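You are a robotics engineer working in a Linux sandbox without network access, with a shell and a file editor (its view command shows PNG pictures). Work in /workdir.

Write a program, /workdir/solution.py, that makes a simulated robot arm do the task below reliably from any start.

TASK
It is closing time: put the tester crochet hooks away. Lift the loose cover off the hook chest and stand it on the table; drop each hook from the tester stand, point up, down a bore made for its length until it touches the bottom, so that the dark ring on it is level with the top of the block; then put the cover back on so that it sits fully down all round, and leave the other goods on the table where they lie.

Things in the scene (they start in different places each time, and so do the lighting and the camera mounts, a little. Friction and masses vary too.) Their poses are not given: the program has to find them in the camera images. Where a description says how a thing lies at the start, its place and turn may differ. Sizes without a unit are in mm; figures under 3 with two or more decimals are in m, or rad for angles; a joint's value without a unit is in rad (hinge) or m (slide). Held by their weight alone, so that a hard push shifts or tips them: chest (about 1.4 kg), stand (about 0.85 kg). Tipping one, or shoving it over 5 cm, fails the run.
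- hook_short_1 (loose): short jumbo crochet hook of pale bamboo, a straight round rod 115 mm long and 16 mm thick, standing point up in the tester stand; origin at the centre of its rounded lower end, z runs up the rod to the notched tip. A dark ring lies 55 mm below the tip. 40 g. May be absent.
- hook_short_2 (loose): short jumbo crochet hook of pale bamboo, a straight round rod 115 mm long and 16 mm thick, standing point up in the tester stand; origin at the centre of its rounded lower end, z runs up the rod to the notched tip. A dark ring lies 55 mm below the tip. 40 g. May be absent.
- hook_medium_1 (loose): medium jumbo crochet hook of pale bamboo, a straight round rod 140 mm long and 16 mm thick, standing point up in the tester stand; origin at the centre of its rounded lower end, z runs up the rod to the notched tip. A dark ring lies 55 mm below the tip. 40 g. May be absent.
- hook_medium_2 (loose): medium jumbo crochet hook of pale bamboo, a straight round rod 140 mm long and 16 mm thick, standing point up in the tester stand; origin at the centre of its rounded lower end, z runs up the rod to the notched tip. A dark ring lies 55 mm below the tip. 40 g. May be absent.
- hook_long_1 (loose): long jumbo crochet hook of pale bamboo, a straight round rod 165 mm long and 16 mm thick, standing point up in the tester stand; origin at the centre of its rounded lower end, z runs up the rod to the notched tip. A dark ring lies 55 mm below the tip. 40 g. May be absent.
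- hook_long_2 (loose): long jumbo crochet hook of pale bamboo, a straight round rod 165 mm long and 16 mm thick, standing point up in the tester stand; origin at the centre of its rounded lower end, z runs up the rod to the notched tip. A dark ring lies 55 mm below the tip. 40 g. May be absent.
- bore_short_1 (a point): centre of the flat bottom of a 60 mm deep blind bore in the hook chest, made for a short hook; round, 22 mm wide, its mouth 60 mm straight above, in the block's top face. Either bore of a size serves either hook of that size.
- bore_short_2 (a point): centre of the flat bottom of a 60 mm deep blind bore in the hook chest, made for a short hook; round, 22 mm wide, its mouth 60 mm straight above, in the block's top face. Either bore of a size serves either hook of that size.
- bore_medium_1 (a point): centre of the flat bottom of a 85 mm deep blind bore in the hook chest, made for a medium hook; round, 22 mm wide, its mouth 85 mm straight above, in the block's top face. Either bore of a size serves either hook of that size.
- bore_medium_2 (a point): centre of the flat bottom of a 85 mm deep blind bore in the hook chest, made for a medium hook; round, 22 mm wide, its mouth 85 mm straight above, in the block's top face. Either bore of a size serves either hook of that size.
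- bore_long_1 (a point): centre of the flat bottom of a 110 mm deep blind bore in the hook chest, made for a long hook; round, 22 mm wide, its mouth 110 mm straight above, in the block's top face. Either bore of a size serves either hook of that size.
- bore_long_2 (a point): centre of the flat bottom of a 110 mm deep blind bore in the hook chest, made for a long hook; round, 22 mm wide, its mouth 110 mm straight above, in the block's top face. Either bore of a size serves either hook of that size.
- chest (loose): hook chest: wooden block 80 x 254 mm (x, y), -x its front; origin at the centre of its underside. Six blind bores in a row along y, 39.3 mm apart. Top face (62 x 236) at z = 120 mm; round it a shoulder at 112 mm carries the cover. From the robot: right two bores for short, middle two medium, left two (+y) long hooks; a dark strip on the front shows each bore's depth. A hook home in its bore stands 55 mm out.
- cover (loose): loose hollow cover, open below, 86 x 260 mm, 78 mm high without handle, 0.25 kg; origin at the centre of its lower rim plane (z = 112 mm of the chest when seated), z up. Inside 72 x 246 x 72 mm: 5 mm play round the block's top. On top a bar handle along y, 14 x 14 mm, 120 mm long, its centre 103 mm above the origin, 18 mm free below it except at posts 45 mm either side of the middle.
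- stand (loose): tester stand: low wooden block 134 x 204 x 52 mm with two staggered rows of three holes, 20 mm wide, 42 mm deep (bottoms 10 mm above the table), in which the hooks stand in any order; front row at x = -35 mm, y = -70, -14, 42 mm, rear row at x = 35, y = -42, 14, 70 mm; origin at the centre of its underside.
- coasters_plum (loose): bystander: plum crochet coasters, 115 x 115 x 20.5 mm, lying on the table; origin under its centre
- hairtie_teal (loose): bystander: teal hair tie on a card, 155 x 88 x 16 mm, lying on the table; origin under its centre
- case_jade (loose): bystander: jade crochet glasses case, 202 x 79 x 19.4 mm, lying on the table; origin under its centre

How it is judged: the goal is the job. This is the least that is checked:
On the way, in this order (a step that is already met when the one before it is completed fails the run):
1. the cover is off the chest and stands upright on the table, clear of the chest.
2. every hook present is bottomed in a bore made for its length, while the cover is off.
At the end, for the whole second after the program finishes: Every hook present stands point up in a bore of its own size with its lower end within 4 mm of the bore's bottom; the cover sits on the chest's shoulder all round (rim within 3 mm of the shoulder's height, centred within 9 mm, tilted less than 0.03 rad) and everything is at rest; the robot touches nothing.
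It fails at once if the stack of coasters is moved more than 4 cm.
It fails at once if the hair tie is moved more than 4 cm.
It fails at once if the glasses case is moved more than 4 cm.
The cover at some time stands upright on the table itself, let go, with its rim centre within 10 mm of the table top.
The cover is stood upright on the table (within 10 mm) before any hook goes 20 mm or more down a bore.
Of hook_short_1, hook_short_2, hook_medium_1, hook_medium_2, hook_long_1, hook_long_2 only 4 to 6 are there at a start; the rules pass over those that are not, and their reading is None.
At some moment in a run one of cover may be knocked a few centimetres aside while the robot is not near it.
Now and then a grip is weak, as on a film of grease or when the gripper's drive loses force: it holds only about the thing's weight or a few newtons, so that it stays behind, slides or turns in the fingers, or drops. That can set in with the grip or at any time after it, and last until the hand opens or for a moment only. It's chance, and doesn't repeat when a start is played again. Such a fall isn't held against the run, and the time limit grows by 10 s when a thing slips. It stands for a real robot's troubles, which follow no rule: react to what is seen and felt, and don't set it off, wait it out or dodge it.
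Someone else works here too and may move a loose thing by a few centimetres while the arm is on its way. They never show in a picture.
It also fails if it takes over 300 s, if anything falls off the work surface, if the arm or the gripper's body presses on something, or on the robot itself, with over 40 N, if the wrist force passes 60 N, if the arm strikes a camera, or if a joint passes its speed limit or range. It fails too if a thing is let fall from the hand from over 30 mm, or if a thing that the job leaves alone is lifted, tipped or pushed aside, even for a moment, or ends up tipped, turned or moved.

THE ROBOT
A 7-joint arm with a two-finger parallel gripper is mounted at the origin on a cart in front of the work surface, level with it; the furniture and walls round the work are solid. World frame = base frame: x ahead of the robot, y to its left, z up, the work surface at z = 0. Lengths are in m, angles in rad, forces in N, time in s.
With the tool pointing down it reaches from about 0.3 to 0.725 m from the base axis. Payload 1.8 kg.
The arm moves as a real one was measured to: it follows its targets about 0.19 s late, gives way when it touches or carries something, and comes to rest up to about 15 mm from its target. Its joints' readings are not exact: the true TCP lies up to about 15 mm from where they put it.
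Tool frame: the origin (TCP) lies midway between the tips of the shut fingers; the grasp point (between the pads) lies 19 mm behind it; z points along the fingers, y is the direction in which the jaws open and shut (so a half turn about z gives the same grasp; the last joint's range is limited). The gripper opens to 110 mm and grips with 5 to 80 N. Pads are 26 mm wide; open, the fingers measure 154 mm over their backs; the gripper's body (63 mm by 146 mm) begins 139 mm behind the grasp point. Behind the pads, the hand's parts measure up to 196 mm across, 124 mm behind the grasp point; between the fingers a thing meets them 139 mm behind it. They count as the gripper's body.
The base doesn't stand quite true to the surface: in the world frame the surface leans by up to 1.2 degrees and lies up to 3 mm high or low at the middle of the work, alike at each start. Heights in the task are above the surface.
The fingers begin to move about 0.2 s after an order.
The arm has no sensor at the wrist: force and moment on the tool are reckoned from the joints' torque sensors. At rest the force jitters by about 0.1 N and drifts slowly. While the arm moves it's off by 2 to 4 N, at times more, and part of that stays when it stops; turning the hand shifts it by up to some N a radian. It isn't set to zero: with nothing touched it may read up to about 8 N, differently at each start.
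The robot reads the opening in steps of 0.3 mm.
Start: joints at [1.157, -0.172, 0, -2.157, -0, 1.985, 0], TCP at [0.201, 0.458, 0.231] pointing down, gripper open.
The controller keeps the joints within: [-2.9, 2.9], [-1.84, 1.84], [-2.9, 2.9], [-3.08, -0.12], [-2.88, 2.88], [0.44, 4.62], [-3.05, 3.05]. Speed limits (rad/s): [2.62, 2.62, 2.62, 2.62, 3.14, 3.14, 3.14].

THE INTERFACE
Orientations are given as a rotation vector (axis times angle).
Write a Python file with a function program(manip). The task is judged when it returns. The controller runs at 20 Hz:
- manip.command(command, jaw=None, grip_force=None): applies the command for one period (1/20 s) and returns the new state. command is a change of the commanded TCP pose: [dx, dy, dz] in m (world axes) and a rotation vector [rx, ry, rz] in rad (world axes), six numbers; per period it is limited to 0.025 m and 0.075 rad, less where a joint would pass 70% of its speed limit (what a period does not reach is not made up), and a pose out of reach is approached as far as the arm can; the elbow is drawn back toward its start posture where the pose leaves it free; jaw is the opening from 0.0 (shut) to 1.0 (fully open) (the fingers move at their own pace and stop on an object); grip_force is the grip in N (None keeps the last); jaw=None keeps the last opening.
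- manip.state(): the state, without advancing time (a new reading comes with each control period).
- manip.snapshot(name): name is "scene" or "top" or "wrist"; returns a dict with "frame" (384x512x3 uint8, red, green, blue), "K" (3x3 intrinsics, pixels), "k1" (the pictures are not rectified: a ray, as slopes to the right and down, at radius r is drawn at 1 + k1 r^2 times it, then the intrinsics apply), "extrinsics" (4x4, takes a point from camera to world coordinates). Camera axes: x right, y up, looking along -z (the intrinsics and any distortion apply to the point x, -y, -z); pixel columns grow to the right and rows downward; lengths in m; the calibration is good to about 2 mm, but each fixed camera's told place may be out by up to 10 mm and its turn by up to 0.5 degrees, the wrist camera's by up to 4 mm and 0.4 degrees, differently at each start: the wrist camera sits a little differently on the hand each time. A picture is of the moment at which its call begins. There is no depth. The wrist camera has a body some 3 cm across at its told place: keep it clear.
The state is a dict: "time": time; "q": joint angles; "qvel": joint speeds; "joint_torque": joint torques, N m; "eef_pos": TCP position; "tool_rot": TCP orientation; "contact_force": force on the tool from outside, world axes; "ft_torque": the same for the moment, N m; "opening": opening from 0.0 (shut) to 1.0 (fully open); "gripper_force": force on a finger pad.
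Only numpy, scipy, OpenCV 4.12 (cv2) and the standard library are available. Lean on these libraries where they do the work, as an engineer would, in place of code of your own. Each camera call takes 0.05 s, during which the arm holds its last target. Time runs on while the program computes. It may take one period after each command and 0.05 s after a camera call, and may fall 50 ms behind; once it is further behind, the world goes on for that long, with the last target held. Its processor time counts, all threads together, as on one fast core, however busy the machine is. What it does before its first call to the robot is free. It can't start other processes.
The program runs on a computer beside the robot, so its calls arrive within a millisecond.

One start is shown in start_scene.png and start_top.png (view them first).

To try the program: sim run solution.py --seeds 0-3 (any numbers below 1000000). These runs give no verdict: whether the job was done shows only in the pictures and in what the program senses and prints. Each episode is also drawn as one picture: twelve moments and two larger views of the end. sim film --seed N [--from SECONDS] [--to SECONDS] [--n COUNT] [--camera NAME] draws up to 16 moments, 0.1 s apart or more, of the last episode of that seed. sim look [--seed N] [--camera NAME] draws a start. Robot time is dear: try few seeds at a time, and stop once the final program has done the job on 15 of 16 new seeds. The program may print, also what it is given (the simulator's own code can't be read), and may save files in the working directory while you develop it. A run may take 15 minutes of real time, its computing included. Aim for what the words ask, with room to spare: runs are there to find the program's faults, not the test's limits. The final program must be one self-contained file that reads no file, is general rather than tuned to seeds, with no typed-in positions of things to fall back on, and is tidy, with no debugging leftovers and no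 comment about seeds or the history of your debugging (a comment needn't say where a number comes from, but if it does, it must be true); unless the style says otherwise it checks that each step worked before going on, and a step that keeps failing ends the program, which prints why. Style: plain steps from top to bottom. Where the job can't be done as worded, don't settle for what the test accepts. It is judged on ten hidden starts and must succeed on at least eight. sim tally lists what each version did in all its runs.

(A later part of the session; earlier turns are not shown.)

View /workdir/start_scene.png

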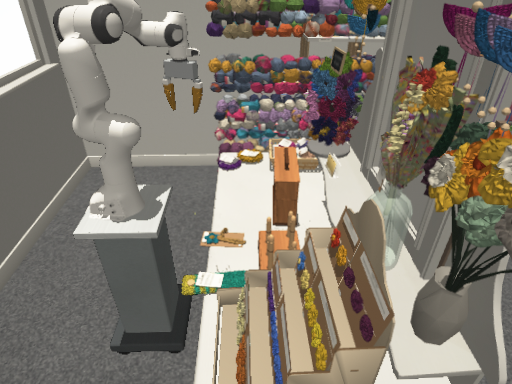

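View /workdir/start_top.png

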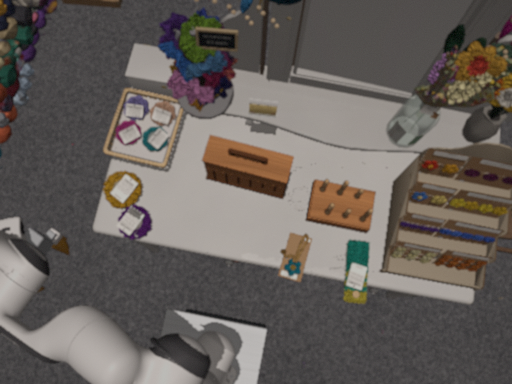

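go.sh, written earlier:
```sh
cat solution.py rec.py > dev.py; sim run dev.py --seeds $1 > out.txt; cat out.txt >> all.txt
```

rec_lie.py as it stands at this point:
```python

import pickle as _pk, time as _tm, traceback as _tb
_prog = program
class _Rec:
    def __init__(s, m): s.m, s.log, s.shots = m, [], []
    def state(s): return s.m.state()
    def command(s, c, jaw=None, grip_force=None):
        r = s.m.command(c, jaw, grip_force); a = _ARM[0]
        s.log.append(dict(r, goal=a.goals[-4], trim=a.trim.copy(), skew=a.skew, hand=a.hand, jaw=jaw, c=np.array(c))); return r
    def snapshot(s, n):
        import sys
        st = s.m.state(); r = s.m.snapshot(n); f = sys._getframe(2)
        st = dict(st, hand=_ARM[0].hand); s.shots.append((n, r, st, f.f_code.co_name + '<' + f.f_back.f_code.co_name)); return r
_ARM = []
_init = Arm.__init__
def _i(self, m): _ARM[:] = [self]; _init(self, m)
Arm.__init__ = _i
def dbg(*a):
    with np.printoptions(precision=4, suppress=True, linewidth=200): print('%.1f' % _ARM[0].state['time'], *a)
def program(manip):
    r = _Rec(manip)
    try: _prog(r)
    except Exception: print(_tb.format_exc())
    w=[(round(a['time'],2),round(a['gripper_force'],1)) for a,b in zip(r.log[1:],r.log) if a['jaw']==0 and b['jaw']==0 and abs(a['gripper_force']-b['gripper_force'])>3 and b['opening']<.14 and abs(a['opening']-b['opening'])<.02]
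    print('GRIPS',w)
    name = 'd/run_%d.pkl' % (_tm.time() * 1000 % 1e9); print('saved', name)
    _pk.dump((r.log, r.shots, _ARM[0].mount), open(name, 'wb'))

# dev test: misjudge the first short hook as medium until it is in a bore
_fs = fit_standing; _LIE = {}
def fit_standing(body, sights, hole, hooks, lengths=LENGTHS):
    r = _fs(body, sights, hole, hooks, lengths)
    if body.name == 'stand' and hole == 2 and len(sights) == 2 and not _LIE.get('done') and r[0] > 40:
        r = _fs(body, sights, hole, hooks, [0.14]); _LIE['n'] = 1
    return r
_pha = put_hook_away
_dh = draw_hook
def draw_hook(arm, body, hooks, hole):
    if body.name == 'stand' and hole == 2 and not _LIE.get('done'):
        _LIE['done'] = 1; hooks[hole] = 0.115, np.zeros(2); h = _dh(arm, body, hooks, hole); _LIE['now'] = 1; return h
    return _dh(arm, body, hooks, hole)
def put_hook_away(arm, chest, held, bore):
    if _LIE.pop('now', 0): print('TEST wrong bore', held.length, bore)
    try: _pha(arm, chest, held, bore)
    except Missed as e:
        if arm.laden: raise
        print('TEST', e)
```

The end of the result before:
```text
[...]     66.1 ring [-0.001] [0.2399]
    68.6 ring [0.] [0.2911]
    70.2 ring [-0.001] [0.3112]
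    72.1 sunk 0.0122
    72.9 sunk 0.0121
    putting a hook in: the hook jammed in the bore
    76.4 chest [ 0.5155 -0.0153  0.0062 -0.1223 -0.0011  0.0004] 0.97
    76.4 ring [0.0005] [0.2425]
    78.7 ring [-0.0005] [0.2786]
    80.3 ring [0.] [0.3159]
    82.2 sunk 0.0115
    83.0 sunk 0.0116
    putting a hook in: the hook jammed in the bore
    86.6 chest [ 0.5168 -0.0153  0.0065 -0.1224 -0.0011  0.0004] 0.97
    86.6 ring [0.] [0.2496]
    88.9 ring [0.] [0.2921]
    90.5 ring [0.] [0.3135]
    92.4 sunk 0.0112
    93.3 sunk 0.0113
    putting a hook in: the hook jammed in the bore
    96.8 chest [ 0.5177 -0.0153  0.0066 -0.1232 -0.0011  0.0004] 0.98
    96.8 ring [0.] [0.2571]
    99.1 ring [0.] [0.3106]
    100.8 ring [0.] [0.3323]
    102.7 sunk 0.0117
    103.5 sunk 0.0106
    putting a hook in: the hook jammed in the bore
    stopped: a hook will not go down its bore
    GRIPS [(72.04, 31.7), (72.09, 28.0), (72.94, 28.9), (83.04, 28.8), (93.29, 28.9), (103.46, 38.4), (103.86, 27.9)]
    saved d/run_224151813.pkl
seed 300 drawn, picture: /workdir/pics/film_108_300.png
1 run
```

```bash
cd /workdir && python3 - <<'E'
exec(open('ed.py').read())
rep('''        # Leaning costs something, or a lean could pass for a different length.
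        fit = best_slopes(lambda lean: 60 * np.log1p(lean @ lean / 0.025 ** 2) - sum(
''','''        fit = best_slopes(lambda lean: lean_cost(lean) - sum(
''')
rep('''def fit_standing(''','''def lean_cost(lean):
    """Hooks mostly stand upright; without this cost a lean could pass for a different length."""
    size = lean @ lean / 0.025 ** 2
    return 50 * np.log1p(size) + 3 * size


def fit_standing(''')
done()
s=open('rec_lie.py').read()
s=s.replace("h = _dh(arm, body, hooks, hole); ","globals()['HOOK_BITE'] = 0.018; h = _dh(arm, body, hooks, hole); globals()['HOOK_BITE'] = 0.042; ")
s=s.replace("placed[","placed[")
s+='''
_pha2 = put_hook_away
def put_hook_away(arm, chest, held, bore):
    lie = 'now' in _LIE
    _pha2(arm, chest, held, bore)
    if lie: held.length = 0.14
'''
open('rec.py','w').write(s)
E
sh go.sh 300; grep -vE "refine|foot|miss |touch" out.txt | sed -n '1,2p;/ 59\.\| 60\./,$p' | cut -c1-150; cp rec_plain.py rec.py
```

```text
seed 300: stopped at 294.34 s: the program stopped with an error, or used up its computing time (294.34 s, 17.04 s of it while the program computed)
  peaks (forces smoothed over 0.04 s; joint_speed as a share of its limit): {'wrist_N': 5.13, 'joint_speed': 0.44}
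    60.5 hole 2 [490, 382, 219] [-0.0012  0.0056]
    60.5 hole 2 [382] [-0.0114  0.092 ]
    60.5 hole 2 [491] [-0.0097  0.1003]
    62.1 ring [0.003] [0.237]
    62.9 ring [0.001] [0.2026]
    TEST wrong bore 0.115 3
    65.4 chest [ 0.514  -0.016   0.0057 -0.1232 -0.0011 -0.0002] 0.99
    65.4 ring [-0.0005] [0.1883]
    67.8 ring [0.] [0.2092]
    69.3 ring [-0.001] [0.2392]
    71.3 sunk 0.0027
    73.1 hole 3 [250] [ 0.001 -0.002]
    74.9 stand [ 0.6081 -0.2711  0.0099  0.1265 -0.001  -0.0003] 0.97
    74.9 hole 4 [409] [0.0011 0.0032]
    76.7 hole 4 [542, 722, 609] [-0.001   0.0011]
    76.7 hole 4 [1037] [-0.002  -0.0021]
    78.0 ring [0.0005] [0.3286]
    78.8 ring [0.] [0.333]
    81.5 chest [ 0.514  -0.0157  0.0058 -0.1233 -0.0011 -0.0002] 0.95
    81.5 ring [0.] [0.278]
    83.8 ring [-0.0005] [0.2968]
    84.4 ring [-0.0005] [0.3001]
    85.8 ring [-0.0005] [0.3311]
    88.0 sunk 0.0017
    89.8 hole 2 [382] [-0.002  -0.0057]
    91.7 stand [ 0.6076 -0.2716  0.0109  0.1256 -0.001  -0.0003] 0.94
    91.7 hole 0 [400] [-0.0054  0.0084]
    93.3 hole 0 [544, 689, 576] [-0.0036  0.0132]
    93.3 hole 0 [968] [-0.0024  0.0101]
    moving a hook: both bores of that length seem taken
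    95.9 stand [ 0.6082 -0.2713  0.0094  0.1258 -0.001  -0.0003] 0.98
    97.5 stand [ 0.6081 -0.2723  0.0082  0.1248 -0.001  -0.0003] 0.9
    97.5 hole 0 [301, 383, 229] [-0.0045  0.0025]
    97.5 hole 1 [-308, -424, -538] [-0.0029  0.005 ]
    97.5 hole 2 [-189, -257, -358] [-0.0121  0.0035]
    97.5 hole 3 [-341, -487, -658] [-0.0045  0.0063]
    97.5 hole 4 [-207, -348, -510] [-0.0091  0.0015]
    97.5 hole 5 [-341, -477, -628] [-0.0081  0.0009]
    97.5 hole 0 [301, 383, 229] [-0.0045  0.0025]
    97.5 hole 1 [-308, -424, -538] [-0.0029  0.005 ]
    97.5 hole 2 [-189, -257, -358] [-0.0121  0.0035]
    97.5 hole 3 [-341, -487, -658] [-0.0045  0.0063]
    97.5 hole 4 [-207, -348, -510] [-0.0091  0.0015]
    97.5 hole 5 [-341, -477, -628] [-0.0081  0.0009]
    97.5 survey {0: 0.14}
    100.2 chest [ 0.5146 -0.0152  0.0057 -0.1221 -0.0011 -0.0007] 0.97
    101.9 chest [ 0.5142 -0.0154  0.0041 -0.1225 -0.0011 -0.0008] 1.0
    101.9 hole 0 [-236, -313, -409] [0.0024 0.0004]
    101.9 hole 1 [-256, -385, -525] [-0.      0.0069]
    101.9 hole 2 [165, 244, 162] [-0.0051 -0.0174]
    101.9 hole 3 [167, 125, 60] [ 0.0026 -0.0108]
    101.9 hole 4 [174, 235] [ 0.0046 -0.0161]
    101.9 hole 5 [214, 293] [ 0.0032 -0.0157]
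    101.9 hole 0 [-236, -313, -409] [0.0024 0.0004]
    101.9 hole 1 [-256, -385, -525] [-0.      0.0069]
    101.9 hole 2 [165, 244, 162] [-0.0051 -0.0174]
    101.9 hole 3 [167, 125, 60] [ 0.0026 -0.0108]
    101.9 hole 4 [174, 235] [ 0.0046 -0.0161]
    101.9 hole 5 [214, 293] [ 0.0032 -0.0157]
    101.9 survey {2: 0.14, 3: 0.115, 4: 0.165, 5: 0.165}
    104.1 chest [ 0.5151 -0.0141  0.0048 -0.1184 -0.0012 -0.0008] 0.93
    104.1 hole 3 [267] [-0.001  -0.0024]
    105.7 hole 3 [389, 390, 217] [-0.0051  0.0498]
    107.2 chest [ 0.5151 -0.0139  0.0049 -0.1185 -0.0011 -0.0008] 0.93
    107.2 hole 3 [248] [-0.0046  0.0349]
    109.2 hole 3 [371, 371, 205] [-0.0052  0.049 ]
    109.2 hole 3 [435] [-0.0057  0.0609]
    111.9 stand [ 0.6075 -0.2716  0.0103  0.1254 -0.0011 -0.0003] 0.95
    111.9 hole 0 [400] [-0.0051  0.0066]
    113.5 hole 0 [546, 692, 573] [-0.0047  0.0121]
    113.5 hole 0 [975] [-0.0045  0.0091]
    moving a hook: both bores of that length seem taken
    116.1 stand [ 0.6081 -0.2713  0.0094  0.1261 -0.0011 -0.0003] 0.98
    117.6 stand [ 0.6082 -0.2719  0.0079  0.1249 -0.0011 -0.0004] 0.9
    117.6 hole 0 [300, 381, 227] [-0.004  0.002]
    117.6 hole 1 [-304, -420, -533] [-0.0029  0.005 ]
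    117.6 hole 2 [-168, -230, -332] [-0.0118  0.0015]
    117.6 hole 3 [-343, -489, -657] [-0.0063  0.0051]
    117.6 hole 4 [-202, -343, -507] [-0.0086 -0.0001]
    117.6 hole 5 [-341, -477, -627] [-0.0078  0.0012]
    117.6 hole 0 [300, 381, 227] [-0.004  0.002]
    117.6 hole 1 [-304, -420, -533] [-0.0029  0.005 ]
    117.6 hole 2 [-168, -230, -332] [-0.0118  0.0015]
    117.6 hole 3 [-343, -489, -657] [-0.0063  0.0051]
    117.6 hole 4 [-202, -343, -507] [-0.0086 -0.0001]
    117.6 hole 5 [-341, -477, -627] [-0.0078  0.0012]
    117.6 survey {0: 0.14}
    120.2 chest [ 0.5147 -0.0151  0.0055 -0.1218 -0.0011 -0.0012] 0.94
    121.9 chest [ 0.5142 -0.0154  0.0043 -0.1225 -0.0012 -0.0013] 1.0
    121.9 hole 0 [-244, -322, -418] [0.0044 0.002 ]
    121.9 hole 1 [-262, -392, -536] [-0.0013  0.0065]
    121.9 hole 2 [163, 243, 162] [-0.0036 -0.0203]
    121.9 hole 3 [166, 121, 54] [ 0.0024 -0.0135]
    121.9 hole 4 [174, 235] [ 0.0036 -0.0169]
    121.9 hole 5 [214, 295] [ 0.0048 -0.0156]
    121.9 hole 0 [-244, -322, -418] [0.0044 0.002 ]
    121.9 hole 1 [-262, -392, -536] [-0.0013  0.0065]
    121.9 hole 2 [163, 243, 162] [-0.0036 -0.0203]
    121.9 hole 3 [166, 121, 54] [ 0.0024 -0.0135]
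    121.9 hole 4 [174, 235] [ 0.0036 -0.0169]
    121.9 hole 5 [214, 295] [ 0.0048 -0.0156]
    121.9 survey {2: 0.14, 3: 0.115, 4: 0.165, 5: 0.165}
    124.3 chest [ 0.5151 -0.0141  0.0047 -0.1189 -0.0012 -0.0013] 0.9
    124.3 hole 3 [269] [-0.0004 -0.0007]
    125.8 hole 3 [389, 388, 221] [-0.0005 -0.006 ]
    125.8 hole 3 [508] [-0.0006 -0.0011]
    128.4 ring [-0.01] [0.2695]
    moving a hook: the grip on the hook is weak
    132.8 stand [ 0.608  -0.2713  0.0095  0.1259 -0.001  -0.0004] 0.98
    134.1 stand [ 0.6081 -0.2719  0.0082  0.1243 -0.001  -0.0004] 0.9
    134.1 hole 0 [304, 387, 234] [-0.0035  0.0016]
    134.1 hole 1 [-305, -422, -539] [-0.0029  0.005 ]
    134.1 hole 2 [-170, -229, -329] [-0.0163  0.0005]
    134.1 hole 3 [-343, -489, -659] [-0.0051  0.0041]
    134.1 hole 4 [-192, -333, -497] [-0.0091  0.0015]
    134.1 hole 5 [-341, -476, -625] [-0.0078  0.0012]
    134.1 hole 0 [304, 387, 234] [-0.0035  0.0016]
    134.1 hole 1 [-305, -422, -539] [-0.0029  0.005 ]
    134.1 hole 2 [-170, -229, -329] [-0.0163  0.0005]
    134.1 hole 3 [-343, -489, -659] [-0.0051  0.0041]
    134.1 hole 4 [-192, -333, -497] [-0.0091  0.0015]
    134.1 hole 5 [-341, -476, -625] [-0.0078  0.0012]
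    134.1 survey {0: 0.14}
    136.8 chest [ 0.5148 -0.0152  0.0054 -0.1213 -0.0012 -0.0017] 0.96
    138.6 chest [ 0.5142 -0.0156  0.0048 -0.1223 -0.0012 -0.0018] 1.0
    138.6 hole 0 [-245, -322, -418] [0.0044 0.002 ]
    138.6 hole 1 [-248, -377, -518] [-0.0003  0.0085]
    138.6 hole 2 [168, 249, 170] [-0.0018 -0.0169]
    138.6 hole 3 [168, 126, 59] [ 0.0036 -0.0121]
    138.6 hole 4 [175, 237] [ 0.0028 -0.0148]
    138.6 hole 5 [215, 297] [ 0.0029 -0.0152]
    138.6 hole 0 [-245, -322, -418] [0.0044 0.002 ]
    138.6 hole 1 [-248, -377, -518] [-0.0003  0.0085]
    138.6 hole 2 [168, 249, 170] [-0.0018 -0.0169]
    138.6 hole 3 [168, 126, 59] [ 0.0036 -0.0121]
    138.6 hole 4 [175, 237] [ 0.0028 -0.0148]
    138.6 hole 5 [215, 297] [ 0.0029 -0.0152]
    138.6 survey {2: 0.14, 3: 0.115, 4: 0.165, 5: 0.165}
    141.0 chest [ 0.5152 -0.014   0.0048 -0.1185 -0.0012 -0.0018] 0.92
    141.0 hole 3 [265] [ 0.0009 -0.0005]
    142.6 hole 3 [389, 386, 217] [ 0.0004 -0.0023]
    142.6 hole 3 [512] [ 0.0003 -0.0019]
    145.2 ring [-0.009] [0.2882]
    moving a hook: the grip on the hook is weak
    149.6 stand [ 0.6079 -0.2711  0.0095  0.1255 -0.001  -0.0005] 0.98
    150.9 stand [ 0.6081 -0.2718  0.0082  0.1243 -0.001  -0.0005] 0.91
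    150.9 hole 0 [301, 384, 230] [-0.0032  0.0006]
    150.9 hole 1 [-306, -423, -541] [-0.0029  0.005 ]
    150.9 hole 2 [-178, -241, -339] [-0.0124  0.0009]
    150.9 hole 3 [-341, -488, -659] [-0.0056  0.0045]
    150.9 hole 4 [-205, -345, -508] [-0.0091  0.0015]
    150.9 hole 5 [-340, -475, -625] [-0.007   0.0013]
    150.9 hole 0 [301, 384, 230] [-0.0032  0.0006]
    150.9 hole 1 [-306, -423, -541] [-0.0029  0.005 ]
    150.9 hole 2 [-178, -241, -339] [-0.0124  0.0009]
    150.9 hole 3 [-341, -488, -659] [-0.0056  0.0045]
    150.9 hole 4 [-205, -345, -508] [-0.0091  0.0015]
    150.9 hole 5 [-340, -475, -625] [-0.007   0.0013]
    150.9 survey {0: 0.14}
    153.6 chest [ 0.5149 -0.0152  0.0054 -0.1216 -0.0012 -0.0023] 0.98
    155.4 chest [ 0.5143 -0.0152  0.0047 -0.1227 -0.0012 -0.0023] 1.0
    155.4 hole 0 [-243, -321, -417] [0.0024 0.0004]
    155.4 hole 1 [-245, -374, -515] [0.0014 0.0094]
    155.4 hole 2 [165, 245, 163] [-0.0027 -0.02  ]
    155.4 hole 3 [167, 121, 52] [ 0.0035 -0.012 ]
    155.4 hole 4 [173, 233] [ 0.0018 -0.0167]
    155.4 hole 5 [214, 294] [ 0.0042 -0.0186]
    155.4 hole 0 [-243, -321, -417] [0.0024 0.0004]
    155.4 hole 1 [-245, -374, -515] [0.0014 0.0094]
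    155.4 hole 2 [165, 245, 163] [-0.0027 -0.02  ]
    155.4 hole 3 [167, 121, 52] [ 0.0035 -0.012 ]
    155.4 hole 4 [173, 233] [ 0.0018 -0.0167]
    155.4 hole 5 [214, 294] [ 0.0042 -0.0186]
    155.4 survey {2: 0.14, 3: 0.115, 4: 0.165, 5: 0.165}
    157.6 chest [ 0.5152 -0.014   0.0049 -0.1187 -0.0012 -0.0023] 0.92
    157.6 hole 3 [266] [ 0.0009 -0.0005]
    159.2 hole 3 [389, 385, 218] [ 0.0013 -0.0042]
    159.2 hole 3 [511] [ 0.0005 -0.0022]
    161.8 ring [-0.0095] [0.2771]
    moving a hook: the grip on the hook is weak
    166.2 stand [ 0.608  -0.2713  0.0093  0.125  -0.001  -0.0005] 0.98
    167.5 stand [ 0.608  -0.2717  0.0084  0.1239 -0.001  -0.0006] 0.89
    167.5 hole 0 [302, 385, 232] [-0.0039 -0.0004]
    167.5 hole 1 [-305, -422, -540] [-0.0029  0.005 ]
    167.5 hole 2 [-176, -236, -336] [-0.0123  0.0014]
    167.5 hole 3 [-338, -485, -658] [-0.0056  0.0045]
    167.5 hole 4 [-202, -343, -506] [-0.0091  0.0015]
    167.5 hole 5 [-341, -477, -626] [-0.0081  0.0009]
    167.5 hole 0 [302, 385, 232] [-0.0039 -0.0004]
    167.5 hole 1 [-305, -422, -540] [-0.0029  0.005 ]
    167.5 hole 2 [-176, -236, -336] [-0.0123  0.0014]
    167.5 hole 3 [-338, -485, -658] [-0.0056  0.0045]
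    167.5 hole 4 [-202, -343, -506] [-0.0091  0.0015]
    167.5 hole 5 [-341, -477, -626] [-0.0081  0.0009]
    167.5 survey {0: 0.14}
    170.4 chest [ 0.5149 -0.0152  0.0053 -0.1218 -0.0012 -0.0028] 0.98
    172.2 chest [ 0.5142 -0.0154  0.0053 -0.1223 -0.0013 -0.0029] 1.0
    172.2 hole 0 [-242, -320, -416] [0.0044 0.002 ]
    172.2 hole 1 [-240, -370, -509] [-0.0017  0.009 ]
    172.2 hole 2 [167, 248, 169] [-0.0021 -0.0192]
    172.2 hole 3 [169, 125, 60] [ 0.0044 -0.011 ]
    172.2 hole 4 [174, 236] [ 0.0044 -0.0168]
    172.2 hole 5 [214, 295] [ 0.0047 -0.0171]
    172.2 hole 0 [-242, -320, -416] [0.0044 0.002 ]
    172.2 hole 1 [-240, -370, -509] [-0.0017  0.009 ]
    172.2 hole 2 [167, 248, 169] [-0.0021 -0.0192]
    172.2 hole 3 [169, 125, 60] [ 0.0044 -0.011 ]
    172.2 hole 4 [174, 236] [ 0.0044 -0.0168]
    172.2 hole 5 [214, 295] [ 0.0047 -0.0171]
    172.2 survey {2: 0.14, 3: 0.115, 4: 0.165, 5: 0.165}
    174.5 chest [ 0.5153 -0.014   0.0049 -0.119  -0.0012 -0.0029] 0.91
    174.5 hole 3 [265] [ 0.002  -0.0018]
    176.1 hole 3 [388, 379, 210] [ 0.0012 -0.0027]
    176.1 hole 3 [510] [ 0.0013 -0.0039]
    178.7 ring [-0.0085] [0.2832]
    moving a hook: the grip on the hook is weak
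    183.1 stand [ 0.608  -0.2714  0.009   0.1252 -0.001  -0.0006] 0.98
    184.4 stand [ 0.608  -0.2718  0.0083  0.1248 -0.001  -0.0007] 0.9
    184.4 hole 0 [303, 388, 235] [-0.0039 -0.0004]
    184.4 hole 1 [-303, -420, -538] [-0.0029  0.005 ]
    184.4 hole 2 [-188, -253, -351] [-0.0109  0.0027]
    184.4 hole 3 [-345, -492, -662] [-0.004   0.0037]
    184.4 hole 4 [-207, -348, -513] [-0.0086 -0.0001]
    184.4 hole 5 [-341, -477, -627] [-0.0078  0.0012]
    184.4 hole 0 [303, 388, 235] [-0.0039 -0.0004]
    184.4 hole 1 [-303, -420, -538] [-0.0029  0.005 ]
    184.4 hole 2 [-188, -253, -351] [-0.0109  0.0027]
    184.4 hole 3 [-345, -492, -662] [-0.004   0.0037]
    184.4 hole 4 [-207, -348, -513] [-0.0086 -0.0001]
    184.4 hole 5 [-341, -477, -627] [-0.0078  0.0012]
    184.4 survey {0: 0.14}
    187.2 chest [ 0.515  -0.0152  0.0054 -0.1215 -0.0012 -0.0034] 0.97
    189.1 chest [ 0.5142 -0.0154  0.0054 -0.1231 -0.0012 -0.0034] 1.0
    189.1 hole 0 [-246, -323, -419] [0.0044 0.002 ]
    189.1 hole 1 [-246, -376, -516] [0.0002 0.0073]
    189.1 hole 2 [167, 248, 168] [-0.0021 -0.0192]
    189.1 hole 3 [171, 124, 57] [ 0.0037 -0.0115]
    189.1 hole 4 [174, 236] [ 0.0032 -0.0157]
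    189.1 hole 5 [215, 296] [ 0.0047 -0.0171]
    189.1 hole 0 [-246, -323, -419] [0.0044 0.002 ]
    189.1 hole 1 [-246, -376, -516] [0.0002 0.0073]
    189.1 hole 2 [167, 248, 168] [-0.0021 -0.0192]
    189.1 hole 3 [171, 124, 57] [ 0.0037 -0.0115]
    189.1 hole 4 [174, 236] [ 0.0032 -0.0157]
    189.1 hole 5 [215, 296] [ 0.0047 -0.0171]
    189.1 survey {2: 0.14, 3: 0.115, 4: 0.165, 5: 0.165}
    191.4 chest [ 0.5153 -0.014   0.005  -0.1191 -0.0012 -0.0035] 0.92
    191.4 hole 3 [265] [ 0.0025 -0.0022]
    193.0 hole 3 [388, 376, 205] [ 0.0039 -0.0027]
    193.0 hole 3 [510] [ 0.004  -0.0014]
    195.6 ring [-0.0075] [0.2641]
    moving a hook: the grip on the hook is weak
    200.0 stand [ 0.608  -0.2713  0.0094  0.1263 -0.001  -0.0007] 0.98
    201.3 stand [ 0.6081 -0.2719  0.0082  0.1249 -0.001  -0.0008] 0.9
    201.3 hole 0 [300, 384, 232] [-0.0035  0.0016]
    201.3 hole 1 [-306, -423, -540] [-0.0029  0.005 ]
    201.3 hole 2 [-174, -229, -329] [-0.016   0.0026]
    201.3 hole 3 [-346, -492, -664] [-0.0056  0.0045]
    201.3 hole 4 [-196, -336, -500] [-0.0098  0.0008]
    201.3 hole 5 [-341, -476, -625] [-0.0078  0.0012]
    201.3 hole 0 [300, 384, 232] [-0.0035  0.0016]
    201.3 hole 1 [-306, -423, -540] [-0.0029  0.005 ]
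    201.3 hole 2 [-174, -229, -329] [-0.016   0.0026]
    201.3 hole 3 [-346, -492, -664] [-0.0056  0.0045]
    201.3 hole 4 [-196, -336, -500] [-0.0098  0.0008]
    201.3 hole 5 [-341, -476, -625] [-0.0078  0.0012]
    201.3 survey {0: 0.14}
    204.1 chest [ 0.515  -0.0152  0.0055 -0.1217 -0.0012 -0.0039] 0.98
    205.8 chest [ 0.5145 -0.0154  0.0044 -0.1226 -0.0012 -0.0038] 1.0
    205.8 hole 0 [-246, -323, -419] [0.0043 0.0004]
    205.8 hole 1 [-243, -372, -510] [0.0002 0.0094]
    205.8 hole 2 [165, 246, 165] [-0.0021 -0.0192]
    205.8 hole 3 [173, 125, 58] [ 0.0058 -0.0062]
    205.8 hole 4 [176, 237] [ 0.0034 -0.0164]
    205.8 hole 5 [215, 296] [ 0.0047 -0.0171]
    205.8 hole 0 [-246, -323, -419] [0.0043 0.0004]
    205.8 hole 1 [-243, -372, -510] [0.0002 0.0094]
    205.8 hole 2 [165, 246, 165] [-0.0021 -0.0192]
    205.8 hole 3 [173, 125, 58] [ 0.0058 -0.0062]
    205.8 hole 4 [176, 237] [ 0.0034 -0.0164]
    205.8 hole 5 [215, 296] [ 0.0047 -0.0171]
    205.8 survey {2: 0.14, 3: 0.115, 4: 0.165, 5: 0.165}
    208.1 chest [ 0.5154 -0.0141  0.0048 -0.1186 -0.0012 -0.0038] 0.92
    208.1 hole 3 [264] [0.0048 0.0016]
    209.6 hole 3 [387, 362, 177] [ 0.0061 -0.0016]
    209.6 hole 3 [508] [ 0.0056 -0.0004]
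    212.3 ring [-0.007] [0.2832]
    moving a hook: the grip on the hook is weak
    216.7 stand [ 0.6079 -0.2713  0.0093  0.1253 -0.001  -0.0008] 0.98
    218.1 stand [ 0.6081 -0.2717  0.0082  0.1241 -0.001  -0.0009] 0.89
    218.1 hole 0 [301, 385, 232] [-0.0039 -0.0004]
    218.1 hole 1 [-306, -423, -539] [-0.0029  0.005 ]
    218.1 hole 2 [-178, -236, -338] [-0.0154  0.0018]
    218.1 hole 3 [-340, -486, -657] [-0.0051  0.0041]
    218.1 hole 4 [-199, -339, -503] [-0.0091  0.0015]
    218.1 hole 5 [-340, -476, -625] [-0.0078  0.0012]
    218.1 hole 0 [301, 385, 232] [-0.0039 -0.0004]
    218.1 hole 1 [-306, -423, -539] [-0.0029  0.005 ]
    218.1 hole 2 [-178, -236, -338] [-0.0154  0.0018]
    218.1 hole 3 [-340, -486, -657] [-0.0051  0.0041]
    218.1 hole 4 [-199, -339, -503] [-0.0091  0.0015]
    218.1 hole 5 [-340, -476, -625] [-0.0078  0.0012]
    218.1 survey {0: 0.14}
    220.8 chest [ 0.5151 -0.0152  0.0056 -0.1216 -0.0012 -0.0042] 0.98
    222.7 chest [ 0.5145 -0.0153  0.0047 -0.1225 -0.0012 -0.0042] 1.0
    222.7 hole 0 [-247, -325, -421] [ 0.0036 -0.0006]
    222.7 hole 1 [-237, -366, -507] [0.0014 0.0094]
    222.7 hole 2 [166, 247, 166] [-0.0021 -0.0192]
    222.7 hole 3 [171, 123, 57] [ 0.0053 -0.0058]
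    222.7 hole 4 [175, 236] [ 0.0032 -0.0157]
    222.7 hole 5 [215, 295] [ 0.0053 -0.0174]
    222.7 hole 0 [-247, -325, -421] [ 0.0036 -0.0006]
    222.7 hole 1 [-237, -366, -507] [0.0014 0.0094]
    222.7 hole 2 [166, 247, 166] [-0.0021 -0.0192]
    222.7 hole 3 [171, 123, 57] [ 0.0053 -0.0058]
    222.7 hole 4 [175, 236] [ 0.0032 -0.0157]
    222.7 hole 5 [215, 295] [ 0.0053 -0.0174]
    222.7 survey {2: 0.14, 3: 0.115, 4: 0.165, 5: 0.165}
    224.9 chest [ 0.5154 -0.014   0.0048 -0.1188 -0.0012 -0.0042] 0.92
    224.9 hole 3 [262] [0.0045 0.0007]
    226.5 hole 3 [386, 358, 165] [ 0.0082 -0.0005]
    226.5 hole 3 [506] [ 0.0081 -0.0002]
    228.9 ring [-0.006] [0.268]
    moving a hook: the grip on the hook is weak
    233.3 stand [ 0.608  -0.2714  0.0092  0.1258 -0.0009 -0.0009] 0.98
    234.6 stand [ 0.608  -0.2717  0.0084  0.1245 -0.0009 -0.0009] 0.9
    234.6 hole 0 [302, 386, 233] [-0.0039 -0.0004]
    234.6 hole 1 [-301, -418, -535] [-0.0033  0.0064]
    234.6 hole 2 [-165, -226, -327] [-0.0143  0.0003]
    234.6 hole 3 [-337, -484, -654] [-0.0051  0.0041]
    234.6 hole 4 [-201, -341, -507] [-0.0091  0.0015]
    234.6 hole 5 [-341, -477, -627] [-0.0078  0.0012]
    234.6 hole 0 [302, 386, 233] [-0.0039 -0.0004]
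    234.6 hole 1 [-301, -418, -535] [-0.0033  0.0064]
    234.6 hole 2 [-165, -226, -327] [-0.0143  0.0003]
    234.6 hole 3 [-337, -484, -654] [-0.0051  0.0041]
    234.6 hole 4 [-201, -341, -507] [-0.0091  0.0015]
    234.6 hole 5 [-341, -477, -627] [-0.0078  0.0012]
    234.6 survey {0: 0.14}
    237.4 chest [ 0.5151 -0.0152  0.0057 -0.1221 -0.0013 -0.0046] 0.98
    239.2 chest [ 0.5145 -0.0153  0.0047 -0.1223 -0.0013 -0.0046] 1.0
    239.2 hole 0 [-246, -323, -419] [ 0.0036 -0.0006]
    239.2 hole 1 [-235, -364, -503] [0.0002 0.0073]
    239.2 hole 2 [165, 246, 166] [-0.0024 -0.0183]
    239.2 hole 3 [170, 123, 55] [ 0.008  -0.0051]
    239.2 hole 4 [174, 236] [ 0.0032 -0.0157]
    239.2 hole 5 [215, 296] [ 0.0054 -0.0171]
    239.2 hole 0 [-246, -323, -419] [ 0.0036 -0.0006]
    239.2 hole 1 [-235, -364, -503] [0.0002 0.0073]
    239.2 hole 2 [165, 246, 166] [-0.0024 -0.0183]
    239.2 hole 3 [170, 123, 55] [ 0.008  -0.0051]
    239.2 hole 4 [174, 236] [ 0.0032 -0.0157]
    239.2 hole 5 [215, 296] [ 0.0054 -0.0171]
    239.2 survey {2: 0.14, 3: 0.115, 4: 0.165, 5: 0.165}
    241.6 chest [ 0.5154 -0.014   0.0049 -0.119  -0.0013 -0.0046] 0.92
    241.6 hole 3 [258] [ 0.0076 -0.0002]
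    243.2 hole 3 [382, 352, 156] [0.012  0.0017]
    243.2 hole 3 [499] [0.011  0.0008]
    245.5 ring [-0.0055] [0.2881]
    248.1 chest [ 0.5147 -0.0155  0.0055 -0.1224 -0.0013 -0.0046] 0.99
    248.1 ring [0.] [0.2229]
    249.9 ring [0.] [0.245]
    251.0 ring [-0.0035] [0.2553]
    252.5 ring [0.] [0.2609]
    254.0 sunk 0.0083
    255.7 hole 1 [376] [ 0.0047 -0.0051]
    257.5 stand [ 0.6076 -0.2717  0.0106  0.1255 -0.001  -0.0009] 0.94
    257.5 hole 0 [401] [-0.0048  0.0079]
    259.3 hole 0 [546, 692, 577] [-0.0037  0.0112]
    259.3 hole 0 [974] [-0.0026  0.0102]
    260.9 ring [-0.0025] [0.3176]
    261.7 ring [0.] [0.2981]
    264.5 chest [ 0.5144 -0.016   0.0059 -0.1228 -0.0013 -0.0046] 0.99
    264.5 ring [0.] [0.2934]
    267.0 ring [0.] [0.3003]
    268.9 ring [-0.001] [0.3027]
    270.3 ring [0.] [0.3336]
    272.5 sunk 0.0014
    274.3 hole 3 [382] [-0.0002 -0.0033]
    275.8 chest [ 0.5153 -0.0149  0.0055 -0.1227 -0.0012 -0.0048] 0.95
    277.5 chest [ 0.5148 -0.0151  0.0048 -0.1224 -0.0012 -0.0047] 1.0
    277.5 hole 0 [-253, -328, -419] [0.0043 0.0004]
    277.5 hole 1 [262, 186, 39] [ 0.0056 -0.0168]
    277.5 hole 2 [164, 243, 170] [-0.0032 -0.0186]
    277.5 hole 3 [171, 238, 188] [ 0.0038 -0.0115]
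    277.5 hole 4 [173, 235] [ 0.0051 -0.0172]
    277.5 hole 5 [215, 297] [ 0.005  -0.0186]
    277.5 hole 0 [-253, -328, -419] [0.0043 0.0004]
    277.5 hole 1 [262, 186, 39] [ 0.0056 -0.0168]
    277.5 hole 2 [164, 243, 170] [-0.0032 -0.0186]
    277.5 hole 3 [171, 238, 188] [ 0.0038 -0.0115]
    277.5 hole 4 [173, 235] [ 0.0051 -0.0172]Traceback (most recent call last):
      File "/workdir/dev.py", line 1073, in program
        _pk.dump((r.log, r.shots, _ARM[0].mount), open(name, 'wb'))
        ~~~~~~~~^^^^^^^^^^^^^^^^^^^^^^^^^^^^^^^^^^^^^^^^^^^^^^^^^^^
    OSError: [Errno 27] File too large
    
    277.5 hole 5 [215, 297] [ 0.005  -0.0186]
    277.5 survey {1: 0.115, 2: 0.14, 3: 0.14, 4: 0.165, 5: 0.165}
    279.1 cover [ 0.4004  0.0461  0.0026 -0.1321 -0.0013  0.0007] 0.95
    283.2 grasp [ 0.0001  0.001  -0.0001  0.002   0.0063  0.0006] 0.97 0.0114
    286.2 chest [ 0.5156 -0.0147  0.0045 -0.1232 -0.0012 -0.0047] 0.94
    289.6 grasp [-0.     -0.      0.0004 -0.0005  0.0001 -0.0007] 0.99 0.0114
    291.6 cover down [ 0.0008  0.0003 -0.0002]
    293.8 cover at [ 0.5152 -0.0153  0.1168 -0.1271 -0.0018 -0.0064] 0.93 [ 0.0002 -0.0007  0.1122]
    293.8 seat [ 0.0002 -0.0007  0.0002] [-0.0039 -0.0005 -0.0017]
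    done: 5 hooks are in the chest and its cover is on
    GRIPS []
    saved d/run_224641229.pkl
seed 300 drawn, picture: /workdir/pics/film_109_300.png
1 run
```

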